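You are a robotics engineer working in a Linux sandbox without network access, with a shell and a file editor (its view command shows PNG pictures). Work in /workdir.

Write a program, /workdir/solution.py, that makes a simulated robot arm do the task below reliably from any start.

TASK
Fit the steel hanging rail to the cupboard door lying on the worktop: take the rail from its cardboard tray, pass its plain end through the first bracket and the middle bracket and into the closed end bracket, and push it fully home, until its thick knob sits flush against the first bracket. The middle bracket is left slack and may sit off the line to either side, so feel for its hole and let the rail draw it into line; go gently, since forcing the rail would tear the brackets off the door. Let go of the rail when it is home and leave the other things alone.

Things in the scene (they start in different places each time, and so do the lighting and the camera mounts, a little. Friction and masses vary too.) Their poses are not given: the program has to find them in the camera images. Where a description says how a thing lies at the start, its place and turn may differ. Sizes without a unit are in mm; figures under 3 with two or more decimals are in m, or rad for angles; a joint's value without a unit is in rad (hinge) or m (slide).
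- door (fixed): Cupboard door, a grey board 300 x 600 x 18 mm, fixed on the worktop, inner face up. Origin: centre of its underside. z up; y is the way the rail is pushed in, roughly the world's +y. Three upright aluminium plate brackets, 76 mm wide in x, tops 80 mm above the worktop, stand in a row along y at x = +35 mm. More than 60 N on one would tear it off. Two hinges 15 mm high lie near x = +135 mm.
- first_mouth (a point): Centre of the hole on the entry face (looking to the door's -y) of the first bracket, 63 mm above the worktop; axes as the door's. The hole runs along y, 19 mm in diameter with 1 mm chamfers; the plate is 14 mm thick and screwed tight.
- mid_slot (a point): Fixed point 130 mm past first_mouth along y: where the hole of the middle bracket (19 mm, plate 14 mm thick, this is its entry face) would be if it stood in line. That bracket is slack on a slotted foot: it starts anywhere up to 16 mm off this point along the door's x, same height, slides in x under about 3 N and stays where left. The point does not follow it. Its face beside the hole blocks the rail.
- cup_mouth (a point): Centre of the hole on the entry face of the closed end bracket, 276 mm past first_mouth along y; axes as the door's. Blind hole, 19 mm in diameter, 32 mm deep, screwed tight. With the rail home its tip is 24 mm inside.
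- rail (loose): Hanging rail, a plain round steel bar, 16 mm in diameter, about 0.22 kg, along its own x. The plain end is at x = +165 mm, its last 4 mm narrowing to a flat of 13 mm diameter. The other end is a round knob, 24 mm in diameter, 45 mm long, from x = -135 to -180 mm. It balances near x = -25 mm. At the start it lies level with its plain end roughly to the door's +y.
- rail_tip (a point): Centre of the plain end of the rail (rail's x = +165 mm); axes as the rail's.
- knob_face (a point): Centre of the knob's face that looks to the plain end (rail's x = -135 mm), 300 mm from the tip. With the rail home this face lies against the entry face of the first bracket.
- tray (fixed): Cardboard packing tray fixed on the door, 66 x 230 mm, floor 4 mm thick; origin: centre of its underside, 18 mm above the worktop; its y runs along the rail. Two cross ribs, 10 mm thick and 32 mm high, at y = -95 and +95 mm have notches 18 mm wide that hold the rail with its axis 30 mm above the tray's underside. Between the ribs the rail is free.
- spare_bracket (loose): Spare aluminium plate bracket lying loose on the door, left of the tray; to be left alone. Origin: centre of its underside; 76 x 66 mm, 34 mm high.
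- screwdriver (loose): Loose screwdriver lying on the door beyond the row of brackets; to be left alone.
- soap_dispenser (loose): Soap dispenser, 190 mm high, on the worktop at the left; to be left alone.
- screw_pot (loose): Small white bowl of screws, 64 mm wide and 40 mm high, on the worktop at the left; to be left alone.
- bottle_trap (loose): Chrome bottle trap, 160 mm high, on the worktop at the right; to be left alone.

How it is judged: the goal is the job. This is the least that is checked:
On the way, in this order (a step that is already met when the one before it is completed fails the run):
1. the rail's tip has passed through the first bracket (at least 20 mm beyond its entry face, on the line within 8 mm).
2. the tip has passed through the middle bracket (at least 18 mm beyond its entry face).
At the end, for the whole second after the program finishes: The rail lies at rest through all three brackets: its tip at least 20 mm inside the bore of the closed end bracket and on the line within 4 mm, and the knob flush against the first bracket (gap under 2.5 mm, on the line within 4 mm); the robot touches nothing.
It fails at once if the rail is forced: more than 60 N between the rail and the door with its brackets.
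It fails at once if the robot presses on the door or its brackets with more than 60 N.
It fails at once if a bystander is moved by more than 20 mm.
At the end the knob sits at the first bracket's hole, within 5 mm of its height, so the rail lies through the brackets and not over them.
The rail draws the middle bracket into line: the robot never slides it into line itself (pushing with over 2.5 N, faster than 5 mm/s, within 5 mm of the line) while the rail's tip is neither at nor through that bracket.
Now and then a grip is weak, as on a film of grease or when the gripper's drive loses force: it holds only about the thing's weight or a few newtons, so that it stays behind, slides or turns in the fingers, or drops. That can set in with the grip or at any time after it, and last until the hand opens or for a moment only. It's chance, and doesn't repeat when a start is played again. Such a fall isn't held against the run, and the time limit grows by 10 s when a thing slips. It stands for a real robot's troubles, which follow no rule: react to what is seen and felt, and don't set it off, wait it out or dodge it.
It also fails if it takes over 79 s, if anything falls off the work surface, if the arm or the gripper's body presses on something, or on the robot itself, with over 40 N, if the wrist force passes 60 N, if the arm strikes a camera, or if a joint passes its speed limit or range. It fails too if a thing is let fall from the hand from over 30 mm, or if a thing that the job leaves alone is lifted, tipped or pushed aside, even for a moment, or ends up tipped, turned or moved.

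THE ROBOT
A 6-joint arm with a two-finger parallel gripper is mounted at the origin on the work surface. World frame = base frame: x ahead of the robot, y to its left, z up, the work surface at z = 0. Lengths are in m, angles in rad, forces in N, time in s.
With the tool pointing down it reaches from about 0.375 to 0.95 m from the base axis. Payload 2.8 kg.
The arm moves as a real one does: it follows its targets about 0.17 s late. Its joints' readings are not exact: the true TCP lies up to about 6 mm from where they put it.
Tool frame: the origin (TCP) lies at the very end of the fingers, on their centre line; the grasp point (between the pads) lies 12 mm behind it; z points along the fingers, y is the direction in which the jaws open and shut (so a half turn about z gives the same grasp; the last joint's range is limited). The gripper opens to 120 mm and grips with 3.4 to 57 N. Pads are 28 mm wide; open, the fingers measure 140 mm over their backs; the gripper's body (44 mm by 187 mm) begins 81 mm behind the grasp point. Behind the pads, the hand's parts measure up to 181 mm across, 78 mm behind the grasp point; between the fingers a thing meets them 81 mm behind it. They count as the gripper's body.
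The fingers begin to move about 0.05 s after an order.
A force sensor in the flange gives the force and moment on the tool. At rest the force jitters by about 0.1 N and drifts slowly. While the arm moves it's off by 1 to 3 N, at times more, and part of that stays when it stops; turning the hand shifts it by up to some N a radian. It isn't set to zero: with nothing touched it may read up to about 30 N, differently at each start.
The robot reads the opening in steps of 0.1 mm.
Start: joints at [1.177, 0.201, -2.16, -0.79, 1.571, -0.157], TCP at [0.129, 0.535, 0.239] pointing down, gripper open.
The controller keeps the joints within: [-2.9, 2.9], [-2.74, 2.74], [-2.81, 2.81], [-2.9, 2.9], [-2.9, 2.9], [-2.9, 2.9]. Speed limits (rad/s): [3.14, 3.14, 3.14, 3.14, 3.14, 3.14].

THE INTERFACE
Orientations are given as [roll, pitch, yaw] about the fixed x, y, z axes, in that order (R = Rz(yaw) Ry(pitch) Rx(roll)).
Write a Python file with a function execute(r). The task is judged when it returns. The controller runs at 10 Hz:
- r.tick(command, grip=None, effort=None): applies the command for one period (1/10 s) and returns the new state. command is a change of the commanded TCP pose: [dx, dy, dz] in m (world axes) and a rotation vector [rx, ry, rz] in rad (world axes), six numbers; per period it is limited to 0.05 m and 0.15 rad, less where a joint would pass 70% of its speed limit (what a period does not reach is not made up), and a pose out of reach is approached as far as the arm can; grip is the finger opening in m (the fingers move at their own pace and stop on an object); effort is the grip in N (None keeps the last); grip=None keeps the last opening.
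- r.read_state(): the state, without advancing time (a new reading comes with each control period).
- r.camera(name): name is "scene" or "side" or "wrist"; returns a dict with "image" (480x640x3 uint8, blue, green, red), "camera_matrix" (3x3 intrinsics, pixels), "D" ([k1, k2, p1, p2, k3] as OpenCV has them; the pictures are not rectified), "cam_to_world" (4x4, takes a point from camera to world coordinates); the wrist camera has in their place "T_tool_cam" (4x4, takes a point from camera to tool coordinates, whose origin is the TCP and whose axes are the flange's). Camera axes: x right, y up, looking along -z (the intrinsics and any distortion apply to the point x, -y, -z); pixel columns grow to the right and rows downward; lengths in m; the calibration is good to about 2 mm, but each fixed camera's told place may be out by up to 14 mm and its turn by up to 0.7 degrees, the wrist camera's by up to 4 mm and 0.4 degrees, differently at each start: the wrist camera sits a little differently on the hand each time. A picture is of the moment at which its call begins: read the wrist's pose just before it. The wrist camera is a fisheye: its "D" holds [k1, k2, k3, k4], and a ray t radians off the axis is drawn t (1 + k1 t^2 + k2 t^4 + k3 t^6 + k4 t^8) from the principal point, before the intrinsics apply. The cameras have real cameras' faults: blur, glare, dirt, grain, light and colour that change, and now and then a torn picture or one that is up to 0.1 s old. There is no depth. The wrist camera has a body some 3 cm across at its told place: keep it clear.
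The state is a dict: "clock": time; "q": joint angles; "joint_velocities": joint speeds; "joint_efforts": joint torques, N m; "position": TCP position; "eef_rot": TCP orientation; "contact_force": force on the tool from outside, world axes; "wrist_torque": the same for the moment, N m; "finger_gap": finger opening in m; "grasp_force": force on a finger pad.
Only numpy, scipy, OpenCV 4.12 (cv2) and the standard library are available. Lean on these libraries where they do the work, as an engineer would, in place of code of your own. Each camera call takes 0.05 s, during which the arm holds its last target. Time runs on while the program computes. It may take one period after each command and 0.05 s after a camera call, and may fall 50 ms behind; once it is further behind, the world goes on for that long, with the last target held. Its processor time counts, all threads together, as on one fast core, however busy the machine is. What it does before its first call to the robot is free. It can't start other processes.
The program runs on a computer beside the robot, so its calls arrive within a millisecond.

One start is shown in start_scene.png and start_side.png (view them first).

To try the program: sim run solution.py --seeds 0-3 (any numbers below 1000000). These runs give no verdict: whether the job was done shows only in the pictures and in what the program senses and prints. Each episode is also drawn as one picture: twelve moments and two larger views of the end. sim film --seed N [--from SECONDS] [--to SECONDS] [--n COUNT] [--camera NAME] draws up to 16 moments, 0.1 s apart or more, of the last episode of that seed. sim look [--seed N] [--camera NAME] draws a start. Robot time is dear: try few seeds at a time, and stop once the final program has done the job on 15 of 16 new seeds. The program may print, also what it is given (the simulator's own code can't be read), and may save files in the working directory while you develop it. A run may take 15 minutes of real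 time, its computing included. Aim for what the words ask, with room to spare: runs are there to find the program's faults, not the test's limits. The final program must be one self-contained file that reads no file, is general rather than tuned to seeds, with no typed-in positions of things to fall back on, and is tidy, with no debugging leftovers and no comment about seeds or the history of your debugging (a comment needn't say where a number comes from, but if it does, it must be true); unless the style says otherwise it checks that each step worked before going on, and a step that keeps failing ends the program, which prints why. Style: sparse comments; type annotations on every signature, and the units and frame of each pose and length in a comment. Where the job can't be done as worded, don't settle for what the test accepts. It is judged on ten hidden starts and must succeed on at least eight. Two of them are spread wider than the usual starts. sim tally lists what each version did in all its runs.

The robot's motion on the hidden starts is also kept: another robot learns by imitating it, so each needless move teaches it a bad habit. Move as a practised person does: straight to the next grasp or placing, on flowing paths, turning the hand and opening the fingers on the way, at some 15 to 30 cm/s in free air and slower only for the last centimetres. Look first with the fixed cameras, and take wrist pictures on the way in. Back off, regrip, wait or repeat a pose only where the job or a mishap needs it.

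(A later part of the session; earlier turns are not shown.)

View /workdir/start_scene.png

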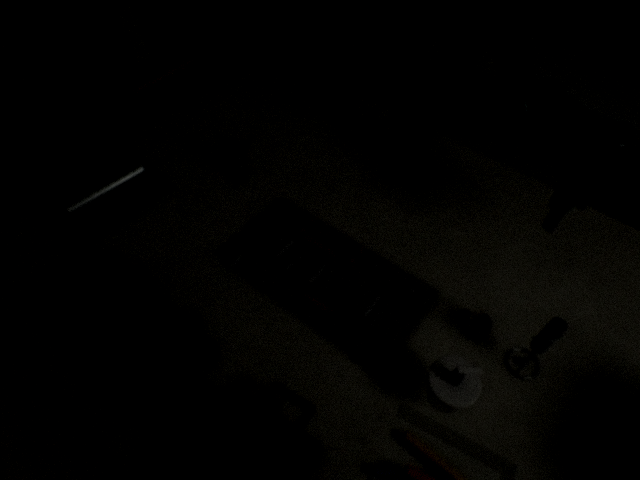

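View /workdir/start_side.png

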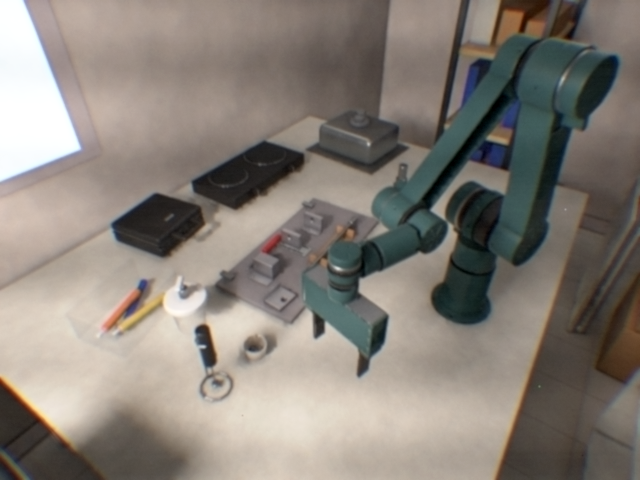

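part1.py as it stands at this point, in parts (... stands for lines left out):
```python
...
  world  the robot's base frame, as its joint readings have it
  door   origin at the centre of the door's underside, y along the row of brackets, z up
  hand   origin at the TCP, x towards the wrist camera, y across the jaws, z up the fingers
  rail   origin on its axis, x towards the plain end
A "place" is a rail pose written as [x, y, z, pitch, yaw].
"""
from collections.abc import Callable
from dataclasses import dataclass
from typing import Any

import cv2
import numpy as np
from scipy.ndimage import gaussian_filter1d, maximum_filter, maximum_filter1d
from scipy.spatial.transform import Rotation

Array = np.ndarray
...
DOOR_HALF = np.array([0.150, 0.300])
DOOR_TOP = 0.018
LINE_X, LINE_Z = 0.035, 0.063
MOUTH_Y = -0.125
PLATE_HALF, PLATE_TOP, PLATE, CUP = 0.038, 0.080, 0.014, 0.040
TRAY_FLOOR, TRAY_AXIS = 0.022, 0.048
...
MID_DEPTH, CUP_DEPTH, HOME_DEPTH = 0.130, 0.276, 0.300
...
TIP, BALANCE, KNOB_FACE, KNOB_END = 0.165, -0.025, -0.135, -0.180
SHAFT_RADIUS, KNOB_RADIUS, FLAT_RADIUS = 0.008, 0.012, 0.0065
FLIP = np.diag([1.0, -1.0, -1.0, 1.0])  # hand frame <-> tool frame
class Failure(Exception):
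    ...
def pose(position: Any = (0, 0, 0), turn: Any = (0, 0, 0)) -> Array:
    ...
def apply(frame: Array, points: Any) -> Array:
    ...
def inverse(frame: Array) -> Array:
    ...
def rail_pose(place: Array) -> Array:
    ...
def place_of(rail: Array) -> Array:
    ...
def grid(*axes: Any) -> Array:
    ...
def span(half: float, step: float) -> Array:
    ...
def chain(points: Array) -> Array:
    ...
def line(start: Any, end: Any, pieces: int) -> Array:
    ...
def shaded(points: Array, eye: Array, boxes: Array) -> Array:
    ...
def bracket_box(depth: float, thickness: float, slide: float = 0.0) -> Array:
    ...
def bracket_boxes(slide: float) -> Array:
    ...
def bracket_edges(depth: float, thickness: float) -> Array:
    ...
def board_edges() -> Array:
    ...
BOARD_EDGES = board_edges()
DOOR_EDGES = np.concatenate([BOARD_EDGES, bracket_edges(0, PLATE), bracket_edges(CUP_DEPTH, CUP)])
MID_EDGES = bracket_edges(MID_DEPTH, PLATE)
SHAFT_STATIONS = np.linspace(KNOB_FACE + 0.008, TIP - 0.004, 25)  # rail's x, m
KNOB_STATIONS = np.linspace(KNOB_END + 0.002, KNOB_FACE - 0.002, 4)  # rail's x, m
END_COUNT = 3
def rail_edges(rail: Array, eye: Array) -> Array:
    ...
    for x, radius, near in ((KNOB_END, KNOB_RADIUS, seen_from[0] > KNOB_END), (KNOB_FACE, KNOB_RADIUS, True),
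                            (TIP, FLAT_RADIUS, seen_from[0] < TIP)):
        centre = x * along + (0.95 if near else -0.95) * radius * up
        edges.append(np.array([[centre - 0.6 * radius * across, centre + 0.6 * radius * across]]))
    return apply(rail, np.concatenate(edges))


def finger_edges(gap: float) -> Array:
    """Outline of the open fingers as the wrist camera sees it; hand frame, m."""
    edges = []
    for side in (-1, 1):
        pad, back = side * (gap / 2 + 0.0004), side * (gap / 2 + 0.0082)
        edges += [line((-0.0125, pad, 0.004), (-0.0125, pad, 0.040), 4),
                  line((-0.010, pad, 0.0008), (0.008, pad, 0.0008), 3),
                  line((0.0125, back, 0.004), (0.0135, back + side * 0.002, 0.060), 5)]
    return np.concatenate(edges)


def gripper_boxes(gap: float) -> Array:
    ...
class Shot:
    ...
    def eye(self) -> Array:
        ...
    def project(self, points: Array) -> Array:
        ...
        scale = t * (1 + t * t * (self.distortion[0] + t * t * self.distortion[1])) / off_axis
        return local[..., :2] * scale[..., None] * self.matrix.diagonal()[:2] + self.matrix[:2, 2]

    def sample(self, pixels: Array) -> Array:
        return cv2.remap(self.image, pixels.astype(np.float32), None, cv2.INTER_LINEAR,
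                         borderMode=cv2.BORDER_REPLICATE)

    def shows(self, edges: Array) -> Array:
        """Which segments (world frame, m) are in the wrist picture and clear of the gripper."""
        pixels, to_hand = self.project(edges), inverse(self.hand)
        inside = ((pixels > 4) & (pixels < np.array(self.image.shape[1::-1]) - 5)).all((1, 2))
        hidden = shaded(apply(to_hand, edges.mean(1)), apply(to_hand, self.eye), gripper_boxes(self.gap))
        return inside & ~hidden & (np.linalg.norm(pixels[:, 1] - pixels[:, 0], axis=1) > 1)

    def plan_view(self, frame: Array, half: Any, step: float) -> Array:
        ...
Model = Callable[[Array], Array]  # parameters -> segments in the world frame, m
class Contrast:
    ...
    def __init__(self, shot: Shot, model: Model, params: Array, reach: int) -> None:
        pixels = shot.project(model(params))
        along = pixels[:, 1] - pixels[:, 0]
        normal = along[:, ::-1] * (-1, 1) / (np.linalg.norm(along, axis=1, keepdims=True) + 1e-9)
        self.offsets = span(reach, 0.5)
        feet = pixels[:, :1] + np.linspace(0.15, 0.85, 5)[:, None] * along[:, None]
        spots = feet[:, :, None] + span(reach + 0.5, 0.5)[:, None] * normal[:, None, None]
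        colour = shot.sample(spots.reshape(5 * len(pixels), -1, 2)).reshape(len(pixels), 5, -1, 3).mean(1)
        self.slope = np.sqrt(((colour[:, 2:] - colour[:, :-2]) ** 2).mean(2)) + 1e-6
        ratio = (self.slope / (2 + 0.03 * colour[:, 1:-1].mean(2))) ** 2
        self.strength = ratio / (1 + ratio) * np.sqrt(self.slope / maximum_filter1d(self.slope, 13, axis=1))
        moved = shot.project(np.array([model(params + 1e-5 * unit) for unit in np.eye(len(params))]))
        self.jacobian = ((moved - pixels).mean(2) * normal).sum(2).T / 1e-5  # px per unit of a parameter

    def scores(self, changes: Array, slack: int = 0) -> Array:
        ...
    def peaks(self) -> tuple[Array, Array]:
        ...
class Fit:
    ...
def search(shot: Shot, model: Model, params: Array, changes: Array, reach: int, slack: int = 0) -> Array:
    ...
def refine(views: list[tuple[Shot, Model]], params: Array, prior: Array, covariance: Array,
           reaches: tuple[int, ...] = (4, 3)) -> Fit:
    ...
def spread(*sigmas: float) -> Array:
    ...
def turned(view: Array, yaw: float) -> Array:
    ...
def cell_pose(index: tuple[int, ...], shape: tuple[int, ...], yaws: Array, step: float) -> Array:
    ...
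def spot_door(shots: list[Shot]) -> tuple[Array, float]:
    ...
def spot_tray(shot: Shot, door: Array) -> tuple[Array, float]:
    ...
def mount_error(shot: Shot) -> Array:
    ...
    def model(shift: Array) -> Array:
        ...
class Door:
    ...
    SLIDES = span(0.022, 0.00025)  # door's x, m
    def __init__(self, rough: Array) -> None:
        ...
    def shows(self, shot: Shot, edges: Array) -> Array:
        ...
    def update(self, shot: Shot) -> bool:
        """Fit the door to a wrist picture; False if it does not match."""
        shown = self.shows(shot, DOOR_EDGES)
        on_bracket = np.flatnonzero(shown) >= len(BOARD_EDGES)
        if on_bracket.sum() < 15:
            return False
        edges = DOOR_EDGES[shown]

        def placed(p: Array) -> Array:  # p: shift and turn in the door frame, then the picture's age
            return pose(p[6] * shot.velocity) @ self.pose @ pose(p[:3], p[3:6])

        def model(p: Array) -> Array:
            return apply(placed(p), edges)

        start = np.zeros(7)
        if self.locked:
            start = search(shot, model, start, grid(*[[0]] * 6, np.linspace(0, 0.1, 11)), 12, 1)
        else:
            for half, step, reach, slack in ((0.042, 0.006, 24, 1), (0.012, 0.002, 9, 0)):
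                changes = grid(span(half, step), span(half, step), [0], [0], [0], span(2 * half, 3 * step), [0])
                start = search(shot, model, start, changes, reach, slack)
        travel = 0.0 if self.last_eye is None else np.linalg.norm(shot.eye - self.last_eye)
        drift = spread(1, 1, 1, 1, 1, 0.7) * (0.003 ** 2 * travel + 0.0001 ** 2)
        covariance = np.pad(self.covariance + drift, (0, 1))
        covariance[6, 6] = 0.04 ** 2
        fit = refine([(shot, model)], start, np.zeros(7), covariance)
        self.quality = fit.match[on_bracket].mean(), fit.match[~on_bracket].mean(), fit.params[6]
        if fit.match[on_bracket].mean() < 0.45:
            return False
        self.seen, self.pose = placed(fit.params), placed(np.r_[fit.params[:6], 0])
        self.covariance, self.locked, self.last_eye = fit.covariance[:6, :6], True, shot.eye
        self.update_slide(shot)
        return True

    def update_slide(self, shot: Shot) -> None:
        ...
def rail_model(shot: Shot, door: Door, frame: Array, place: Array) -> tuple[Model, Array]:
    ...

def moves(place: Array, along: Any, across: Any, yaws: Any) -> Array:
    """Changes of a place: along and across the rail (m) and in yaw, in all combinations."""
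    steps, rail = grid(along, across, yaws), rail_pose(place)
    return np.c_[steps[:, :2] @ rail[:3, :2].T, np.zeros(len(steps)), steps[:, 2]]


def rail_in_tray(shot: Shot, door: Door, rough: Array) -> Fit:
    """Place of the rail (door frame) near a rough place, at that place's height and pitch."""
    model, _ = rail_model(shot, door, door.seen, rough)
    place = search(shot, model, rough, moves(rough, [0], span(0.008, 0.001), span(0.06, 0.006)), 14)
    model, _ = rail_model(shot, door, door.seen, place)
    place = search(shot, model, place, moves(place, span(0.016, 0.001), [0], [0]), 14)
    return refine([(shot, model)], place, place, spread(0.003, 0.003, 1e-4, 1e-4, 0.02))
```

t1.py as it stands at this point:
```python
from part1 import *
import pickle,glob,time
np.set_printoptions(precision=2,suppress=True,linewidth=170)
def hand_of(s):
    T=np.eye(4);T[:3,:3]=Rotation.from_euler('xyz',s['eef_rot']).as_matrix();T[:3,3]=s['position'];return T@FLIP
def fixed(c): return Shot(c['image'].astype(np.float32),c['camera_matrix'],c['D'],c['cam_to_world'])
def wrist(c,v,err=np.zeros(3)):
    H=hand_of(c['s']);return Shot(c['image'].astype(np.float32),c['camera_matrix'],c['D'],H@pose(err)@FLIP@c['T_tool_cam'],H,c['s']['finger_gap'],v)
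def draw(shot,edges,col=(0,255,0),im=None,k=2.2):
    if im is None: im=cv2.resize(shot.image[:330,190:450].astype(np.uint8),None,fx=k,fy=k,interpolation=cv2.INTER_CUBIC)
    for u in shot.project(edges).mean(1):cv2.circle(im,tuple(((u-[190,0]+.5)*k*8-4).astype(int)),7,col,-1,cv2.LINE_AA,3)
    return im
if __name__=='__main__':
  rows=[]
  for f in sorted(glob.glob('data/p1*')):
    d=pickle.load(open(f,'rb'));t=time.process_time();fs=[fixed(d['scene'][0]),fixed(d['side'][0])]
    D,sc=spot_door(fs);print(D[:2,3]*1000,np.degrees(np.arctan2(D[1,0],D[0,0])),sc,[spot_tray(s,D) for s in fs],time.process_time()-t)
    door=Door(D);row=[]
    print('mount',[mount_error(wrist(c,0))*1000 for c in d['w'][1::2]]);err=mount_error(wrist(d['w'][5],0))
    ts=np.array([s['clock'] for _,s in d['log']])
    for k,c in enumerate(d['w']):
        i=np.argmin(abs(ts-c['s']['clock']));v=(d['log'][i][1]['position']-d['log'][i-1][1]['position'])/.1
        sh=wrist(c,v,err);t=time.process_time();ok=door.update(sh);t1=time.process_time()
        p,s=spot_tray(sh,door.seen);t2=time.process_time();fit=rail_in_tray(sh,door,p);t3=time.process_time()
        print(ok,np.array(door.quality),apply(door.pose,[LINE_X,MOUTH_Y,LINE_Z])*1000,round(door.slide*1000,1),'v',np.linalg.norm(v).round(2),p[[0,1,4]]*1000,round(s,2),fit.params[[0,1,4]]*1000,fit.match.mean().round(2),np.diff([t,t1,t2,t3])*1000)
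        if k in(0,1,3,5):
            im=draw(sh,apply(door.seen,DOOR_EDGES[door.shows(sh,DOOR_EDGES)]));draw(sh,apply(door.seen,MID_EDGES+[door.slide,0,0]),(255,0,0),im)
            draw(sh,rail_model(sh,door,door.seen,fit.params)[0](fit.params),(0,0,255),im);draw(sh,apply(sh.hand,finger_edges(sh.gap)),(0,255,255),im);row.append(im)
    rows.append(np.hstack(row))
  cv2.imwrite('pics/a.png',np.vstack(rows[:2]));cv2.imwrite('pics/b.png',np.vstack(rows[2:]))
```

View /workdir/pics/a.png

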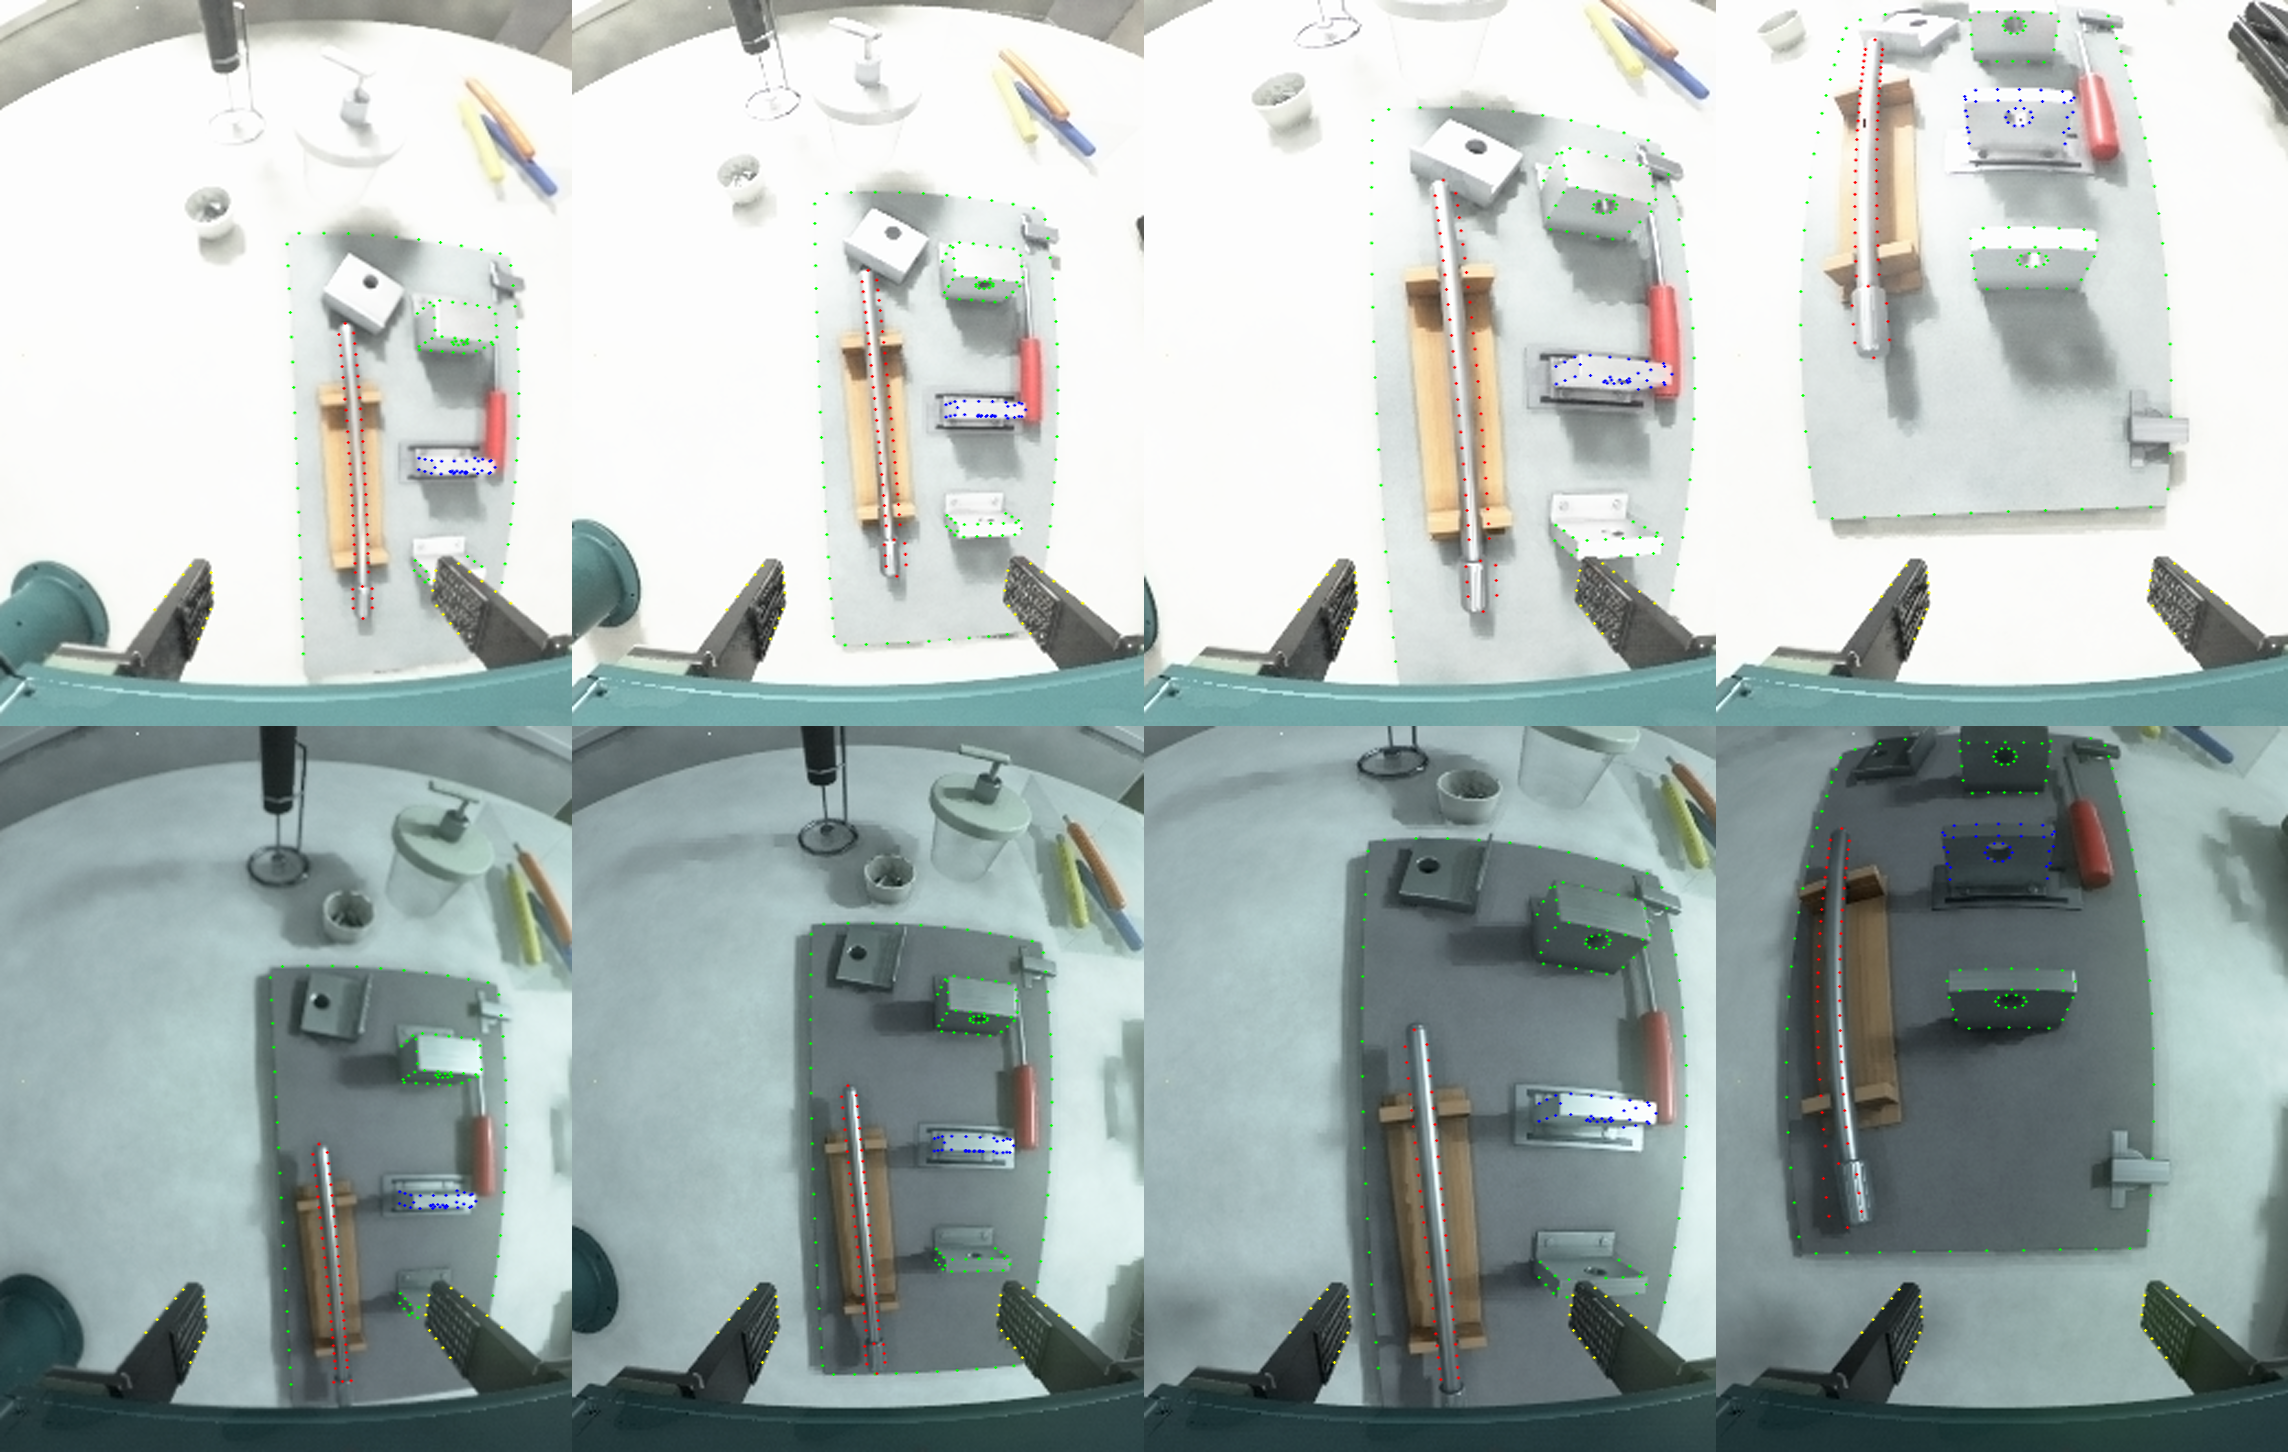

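```bash
cd /workdir; python3 - <<'E'
s=open('part1.py').read()
s=s.replace("from dataclasses import dataclass\n","from dataclasses import dataclass, replace\n")
s=s.replace(""".reshape(len(pixels), 5, -1, 3).mean(1)
""","""
        colour = colour.reshape(*spots.shape[:3], -1).mean(1)
""")
a=s.index("        start = np.zeros(7)\n");b=s.index("        travel =")
s=s[:a]+'''        start = np.zeros(7)
        if self.locked:
            start = search(shot, model, start, grid(*[[0]] * 6, np.linspace(0, 0.1, 11)), 12, 1)
        else:
            changes = grid(span(0.048, 0.006), span(0.048, 0.006), [0], [0], [0], span(0.09, 0.018), [0])
            start = search(shot, model, start, changes, 26, 1)
        if not self.locked or np.trace(self.covariance[:2, :2]) > 0.0015 ** 2:
            changes = grid(span(0.018, 0.002), span(0.018, 0.002), [0], [0], [0], span(0.024, 0.006), [0])
            start = search(shot, model, start, changes, 12)
'''+s[b:]
s=s.replace("        if fit.match[on_bracket].mean() < 0.45:\n","        if fit.match[on_bracket].mean() < 0.5:\n")
s=s.replace('''    def shows(self, edges: Array) -> Array:
        """Which segments (world''','''    def tinted(self) -> "Shot":
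        """The same picture as redness against blueness, in which cardboard stands out."""
        blue, _, red = cv2.split(self.image + 6)
        return replace(self, image=100 + 100 * np.log(red / blue))

    def shows(self, edges: Array) -> Array:
        """Which segments (world''')
s=s.replace('''def finger_edges(''','''def tray_edges() -> Array:
    """Outline of the tray's floor and the ends of its ribs; frame of a rail centred in it, m."""
    floor, rib = TRAY_FLOOR - TRAY_AXIS, 0.002
    edges = []
    for side in (-1, 1):
        edges += [line((-0.07, side * 0.033, floor), (0.07, side * 0.033, floor), 6)]
        for end in (-1, 1):
            edges += [line((end * 0.090, side * 0.033, rib), (end * 0.100, side * 0.033, rib), 1),
                      line((end * 0.115, side * 0.015, floor), (end * 0.115, side * 0.031, floor), 1),
                      line((end * 0.100, side * 0.013, rib), (end * 0.100, side * 0.031, rib), 1)]
    return np.concatenate(edges)


def finger_edges(''')
a=s.index("def rail_in_tray")
s=s[:a]+'''class Tray:
    """Running estimate of the tray and of the rail that lies in it."""

    EDGES = tray_edges()
    SHIFTS = span(0.024, 0.0005)  # rail off the tray's centre along its axis, m

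    def __init__(self, rough: Array) -> None:
        self.place = rough  # of a rail centred in the tray, door frame
        self.covariance = spread(0.01, 0.01, 1e-5, 1e-5, 0.05)
        self.looks = 0
        self.votes = np.zeros(len(self.SHIFTS))

    @property
    def rail(self) -> Array:
        """Pose of the rail, door frame."""
        votes = gaussian_filter1d(self.votes, 3) - 1e-3 * np.abs(self.SHIFTS)
        return rail_pose(self.place) @ pose((self.SHIFTS[votes.argmax()], 0, 0))

    def update(self, shot: Shot, door: Door) -> None:
        start = self.place
        if self.looks < 2:
            start, score = spot_tray(shot, door.seen)
            if score < 0.25 or not door.shows(shot, apply(rail_pose(start), self.EDGES)).mean() > 0.75:
                return
        eye = apply(inverse(door.seen), shot.eye)
        over_floor = np.tile(np.abs(SHAFT_STATIONS[:-1] + 0.006) < 0.085, 2)

        def outline(place: Array) -> Array:
            rail = rail_pose(place)
            return np.concatenate([apply(rail, self.EDGES), rail_edges(rail, eye)[:len(over_floor)][over_floor]])

        shown = door.shows(shot, outline(start))

        def model(place: Array) -> Array:
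            return apply(door.seen, outline(place)[shown])

        tint = shot.tinted()
        if self.looks < 2:
            start = search(tint, model, start, moves(start, span(0.02, 0.002), span(0.01, 0.001),
                                                     span(0.06, 0.01)), 14)
        fit = refine([(tint, model)], start, self.place if self.looks >= 2 else start,
                     self.covariance + spread(3e-4, 3e-4, 0, 0, 1e-3))
        self.quality = fit.match.mean()
        if fit.match.mean() < 0.5:
            return
        self.place, self.covariance, self.looks = fit.params, fit.covariance, self.looks + 1
        ends = rail_edges(rail_pose(self.place), eye)[-END_COUNT:]
        ends, axis = ends[door.shows(shot, ends)], rail_pose(self.place)[:3, 0]
        if len(ends):
            contrast = Contrast(shot, lambda p: apply(door.seen, ends + p[0] * axis), np.zeros(1), 24)
            self.votes += len(ends) * contrast.scores(self.SHIFTS[:, None])
'''
open('part1.py','w').write(s)
t=open('t1.py').read()
t=t.replace("door=Door(D);","door=Door(D);tray=Tray(spot_tray(fs[0],D)[0]);")
t=t.replace("p,s=spot_tray(sh,door.seen);t2=time.process_time();fit=rail_in_tray(sh,door,p);","t2=time.process_time();tray.update(sh,door);")
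t=t.replace("p[[0,1,4]]*1000,round(s,2),fit.params[[0,1,4]]*1000,fit.match.mean().round(2)","tray.place[[0,1,4]]*1000,round(tray.quality,2),place_of(tray.rail)[[0,1,4]]*1000")
t=t.replace("rail_model(sh,door,door.seen,fit.params)[0](fit.params)","np.concatenate([rail_model(sh,door,door.seen,place_of(tray.rail))[0](place_of(tray.rail)),apply(door.seen@rail_pose(tray.place),Tray.EDGES)])")
open('t1.py','w').write(t)
E
OMP_NUM_THREADS=1 OPENBLAS_NUM_THREADS=1 python3 t1.py
```

View /workdir/pics/a.png

```text
[547.07 134.34] -6.875493541569878 0.48444807529449463 [(array([-0.08, -0.03,  0.05,  0.  ,  1.6 ]), 0.6856781840324402), (array([-0.09,  0.01,  0.05,  0.  ,  1.57]), 0.26984676718711853)] 0.070525263
mount [array([ 0.45,  0.56, -2.  ]), array([ 0.52,  0.48, -1.97]), array([ 0.42,  0.52, -2.28]), array([ 0.41,  0.49, -1.97]), array([ 0.49,  0.57, -1.91])]
False [0.47 0.55 0.02] [566.86   6.05  63.  ] 0.0 v 0.24 [ -76.99  -31.14 1592.97] 0.69 [ -77.41  -12.15 1592.97] [20.04  0.   24.22]
True [0.71 0.71 0.  ] [569.67 -17.81  57.16] 14.8 v 0.0 [ -84.46   -8.17 1603.88] 0.69 [ -84.82    2.83 1603.88] [19.96  0.   21.64]
True [0.67 0.65 0.  ] [570.32 -17.16  57.51] -2.8 v 0.15 [ -84.14   -7.96 1607.89] 0.7 [ -84.57    3.53 1607.89] [4.43 0.   5.91]
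True [ 0.74  0.67 -0.  ] [570.53 -16.67  58.28] -2.8 v 0.0 [ -84.3    -8.03 1609.34] 0.75 [ -84.75    3.46 1609.34] [4.46 0.   5.86]
True [0.6  0.62 0.  ] [570.3  -16.52  56.5 ] -2.8 v 0.23 [ -83.76   -8.43 1613.07] 0.58 [ -84.24    3.06 1613.07] [4.85 0.   5.62]
True [ 0.77  0.64 -0.  ] [569.46 -15.38  57.54] -3.0 v 0.0 [ -83.94   -8.5  1614.77] 0.56 [ -84.45    2.99 1614.77] [4.29 0.   5.47]
True [ 0.62  0.6  -0.  ] [569.99 -15.53  58.4 ] -3.0 v 0.2 [ -83.53   -8.46 1616.49] 0.6 [ -84.06    3.03 1616.49] [4.68 0.   5.64]
True [ 0.72  0.67 -0.  ] [569.98 -16.97  58.17] -3.0 v 0.0 [ -83.4    -8.39 1617.96] 0.69 [ -83.95    3.1  1617.96] [4.28 0.   5.45]
True [ 0.65  0.62 -0.  ] [571.64 -17.53  59.76] -3.0 v 0.21 [ -83.4    -8.29 1618.9 ] 0.61 [ -83.95    3.19 1618.9 ] [3.93 0.   5.36]
True [0.79 0.68 0.  ] [571.81 -18.69  58.99] -3.3 v 0.0 [ -83.54   -8.2  1619.87] 0.6 [ -84.1     3.29 1619.87] [3.85 0.   5.37]
[554.95 175.  ] 2.291831180523293 0.8196791013081869 [(array([-0.06, -0.09,  0.05,  0.  ,  1.54]), 0.6235119104385376), (array([-0.09, -0.11,  0.05,  0.  ,  1.69]), 0.34385353326797485)] 0.06756125099999999
mount [array([-0.3 , -3.29, -1.43]), array([-0.18, -3.34, -1.42]), array([-0.23, -3.42, -1.36]), array([-0.29, -3.55, -1.67]), array([-0.27, -3.52, -1.56])]
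True [0.71 0.82 0.  ] [590.02  37.83  56.67] -6.0 v 0.23 [ -88.86  -93.72 1644.78] 0.72 [ -89.04  -91.23 1644.78] [13.06  0.   19.76]
True [ 0.74  0.84 -0.  ] [589.14  38.68  57.7 ] -6.0 v 0.0 [ -88.72  -87.59 1660.75] 0.72 [ -88.5   -90.08 1660.75] [12.87  0.   23.1 ]
True [0.71 0.82 0.  ] [589.4   39.03  57.87] -6.2 v 0.15 [ -89.08  -88.04 1660.98] 0.67 [ -88.85  -90.53 1660.98] [4.79 0.01 5.66]
True [ 0.77  0.83 -0.  ] [589.44  39.63  58.69] -6.2 v 0.0 [ -89.46  -87.96 1659.61] 0.66 [ -89.2   -90.95 1659.61] [4.62 0.   6.1 ]
True [0.76 0.77 0.  ] [588.65  39.13  57.32] -6.2 v 0.23 [ -90.55  -87.92 1658.23] 0.65 [ -90.33  -90.41 1658.23] [4.91 0.   5.42]
True [ 0.78  0.8  -0.  ] [587.52  39.89  58.51] -6.5 v 0.0 [ -91.03  -87.47 1658.23] 0.74 [ -90.82  -89.96 1658.23] [4.81 0.   6.36]
True [0.68 0.8  0.  ] [587.97  39.84  59.59] -6.5 v 0.2 [ -90.58  -87.61 1657.1 ] 0.67 [ -90.36  -90.1  1657.1 ] [5.01 0.   6.  ]
True [ 0.81  0.8  -0.  ] [588.3   38.83  58.99] -6.5 v 0.0 [ -90.72  -87.41 1656.03] 0.73 [ -90.47  -90.4  1656.03] [4.56 0.   6.11]
True [0.68 0.78 0.  ] [590.01  38.75  60.02] -6.5 v 0.21 [ -90.75  -87.41 1655.66] 0.72 [ -90.5   -90.4  1655.66] [4.36 0.   6.  ]
True [0.78 0.78 0.  ] [590.38  37.87  59.37] -6.5 v 0.0 [ -90.93  -87.21 1655.29] 0.67 [ -90.64  -90.7  1655.29] [3.89 0.   5.72]
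[570.54 160.61] 2.291831180523293 0.8346505959828695 [(array([-0.08, -0.05,  0.05,  0.  ,  1.63]), 0.6342579126358032), (array([-0.07, -0.07,  0.05,  0.  ,  1.57]), 0.5307140350341797)] 0.059270298000000055
mount [array([ 1.24, -0.11, -0.67]), array([ 1.22, -0.1 , -0.56]), array([ 1.31, -0.27, -0.64]), array([ 1.36, -0.26, -0.62]), array([ 1.31, -0.32, -0.74])]
True [0.68 0.81 0.01] [597.64   9.93  58.92] 11.0 v 0.24 [ -84.16  -57.6  1591.14] 0.7 [ -84.32  -49.61 1591.14] [12.28  0.   18.85]
True [0.73 0.85 0.  ] [599.08   9.06  59.02] 11.0 v 0.0 [ -84.42  -53.47 1590.27] 0.71 [ -84.51  -48.97 1590.27] [10.06  0.   18.39]
True [0.73 0.85 0.01] [598.87   9.21  59.32] 10.8 v 0.15 [ -84.37  -53.57 1587.82] 0.71 [ -84.44  -49.57 1587.82] [4.41 0.   3.86]
True [0.73 0.86 0.  ] [598.84   9.68  59.61] 10.8 v 0.0 [ -84.25  -53.47 1588.7 ] 0.64 [ -84.32  -49.47 1588.7 ] [4.05 0.   3.8 ]
True [0.64 0.81 0.  ] [598.75   9.94  58.22] 11.0 v 0.23 [ -83.94  -53.44 1589.68] 0.53 [ -84.01  -49.44 1589.68] [4.7  0.   3.76]
True [ 0.78  0.83 -0.  ] [598.01  10.6   58.17] 10.8 v 0.0 [ -83.68  -53.3  1589.49] 0.63 [ -83.75  -49.8  1589.49] [4.5  0.   4.35]
True [ 0.66  0.78 -0.  ] [598.28  10.55  58.53] 10.8 v 0.2 [ -83.46  -53.12 1589.74] 0.55 [ -83.52  -49.62 1589.74] [5.06 0.   4.  ]
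True [ 0.76  0.8  -0.  ] [598.53   9.22  58.44] 10.8 v 0.0 [ -83.3   -52.74 1590.33] 0.59 [ -83.37  -49.24 1590.33] [4.58 0.   4.02]
True [0.66 0.86 0.01] [599.28   9.32  58.09] 10.8 v 0.21 [ -83.09  -52.79 1590.05] 0.62 [ -83.15  -49.79 1590.05] [4.09 0.   3.66]
True [ 0.72  0.86 -0.  ] [599.42   8.81  58.05] 11.0 v 0.0 [ -83.2   -52.7  1590.22] 0.62 [ -83.26  -49.7  1590.22] [3.88 0.   3.67]
[659.18  -4.45] 9.167324722093174 0.5595657229423523 [(array([-0.09,  0.01,  0.05,  0.  ,  1.51]), 0.7329317331314087), (array([-0.1 ,  0.01,  0.05,  0.  ,  1.51]), 0.6399587392807007)] 0.06021454699999995
mount [array([-1.95, -0.58, -1.94]), array([-1.84, -0.59, -2.3 ]), array([-1.88, -0.62, -2.25]), array([-1.91, -0.62, -2.25]), array([-1.87, -0.57, -2.23])]
True [ 0.63  0.76 -0.03] [ 687.6  -110.74   61.2 ] -9.2 v 0.31 [ -83.36  -19.03 1535.88] 0.72 [ -83.55  -24.52 1535.88] [11.82  0.   19.74]
True [0.74 0.82 0.  ] [ 682.42 -100.11   58.7 ] -10.0 v 0.0 [ -83.69  -18.91 1539.45] 0.76 [ -83.86  -24.41 1539.45] [10.2   0.   19.13]
True [0.75 0.82 0.01] [683.47 -99.51  58.92] -11.2 v 0.15 [ -83.76  -18.91 1540.06] 0.74 [ -83.92  -24.4  1540.06] [4.73 0.   4.02]
True [ 0.79  0.84 -0.  ] [683.73 -99.09  59.09] -11.5 v 0.0 [ -83.84  -19.03 1540.7 ] 0.74 [ -84.02  -25.03 1540.7 ] [4.63 0.   4.18]
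True [0.74 0.79 0.01] [684.01 -98.66  56.92] -11.8 v 0.23 [ -83.98  -19.54 1541.01] 0.68 [ -84.16  -25.54 1541.01] [4.86 0.   4.02]
True [0.83 0.84 0.  ] [683.29 -98.63  57.85] -12.0 v 0.0 [ -83.94  -19.68 1542.07] 0.67 [ -84.11  -25.68 1542.07] [4.34 0.   3.98]
True [0.71 0.8  0.  ] [683.73 -98.67  58.91] -12.0 v 0.2 [ -83.62  -19.95 1542.44] 0.69 [ -83.79  -25.95 1542.44] [4.97 0.   4.07]
True [ 0.78  0.84 -0.  ] [683.97 -99.59  58.35] -12.0 v 0.0 [ -83.71  -19.84 1542.94] 0.75 [ -83.89  -26.34 1542.94] [4.9  0.   3.99]
True [ 0.74  0.83 -0.  ] [684.82 -99.58  60.21] -12.0 v 0.21 [ -83.07  -19.87 1544.01] 0.72 [ -83.23  -25.87 1544.01] [4.29 0.   3.92]
True [ 0.8   0.84 -0.  ] [ 685.15 -100.81   59.47] -12.0 v 0.0 [ -83.18  -19.86 1544.68] 0.77 [ -83.35  -26.36 1544.68] [4.08 0.   3.93]
```

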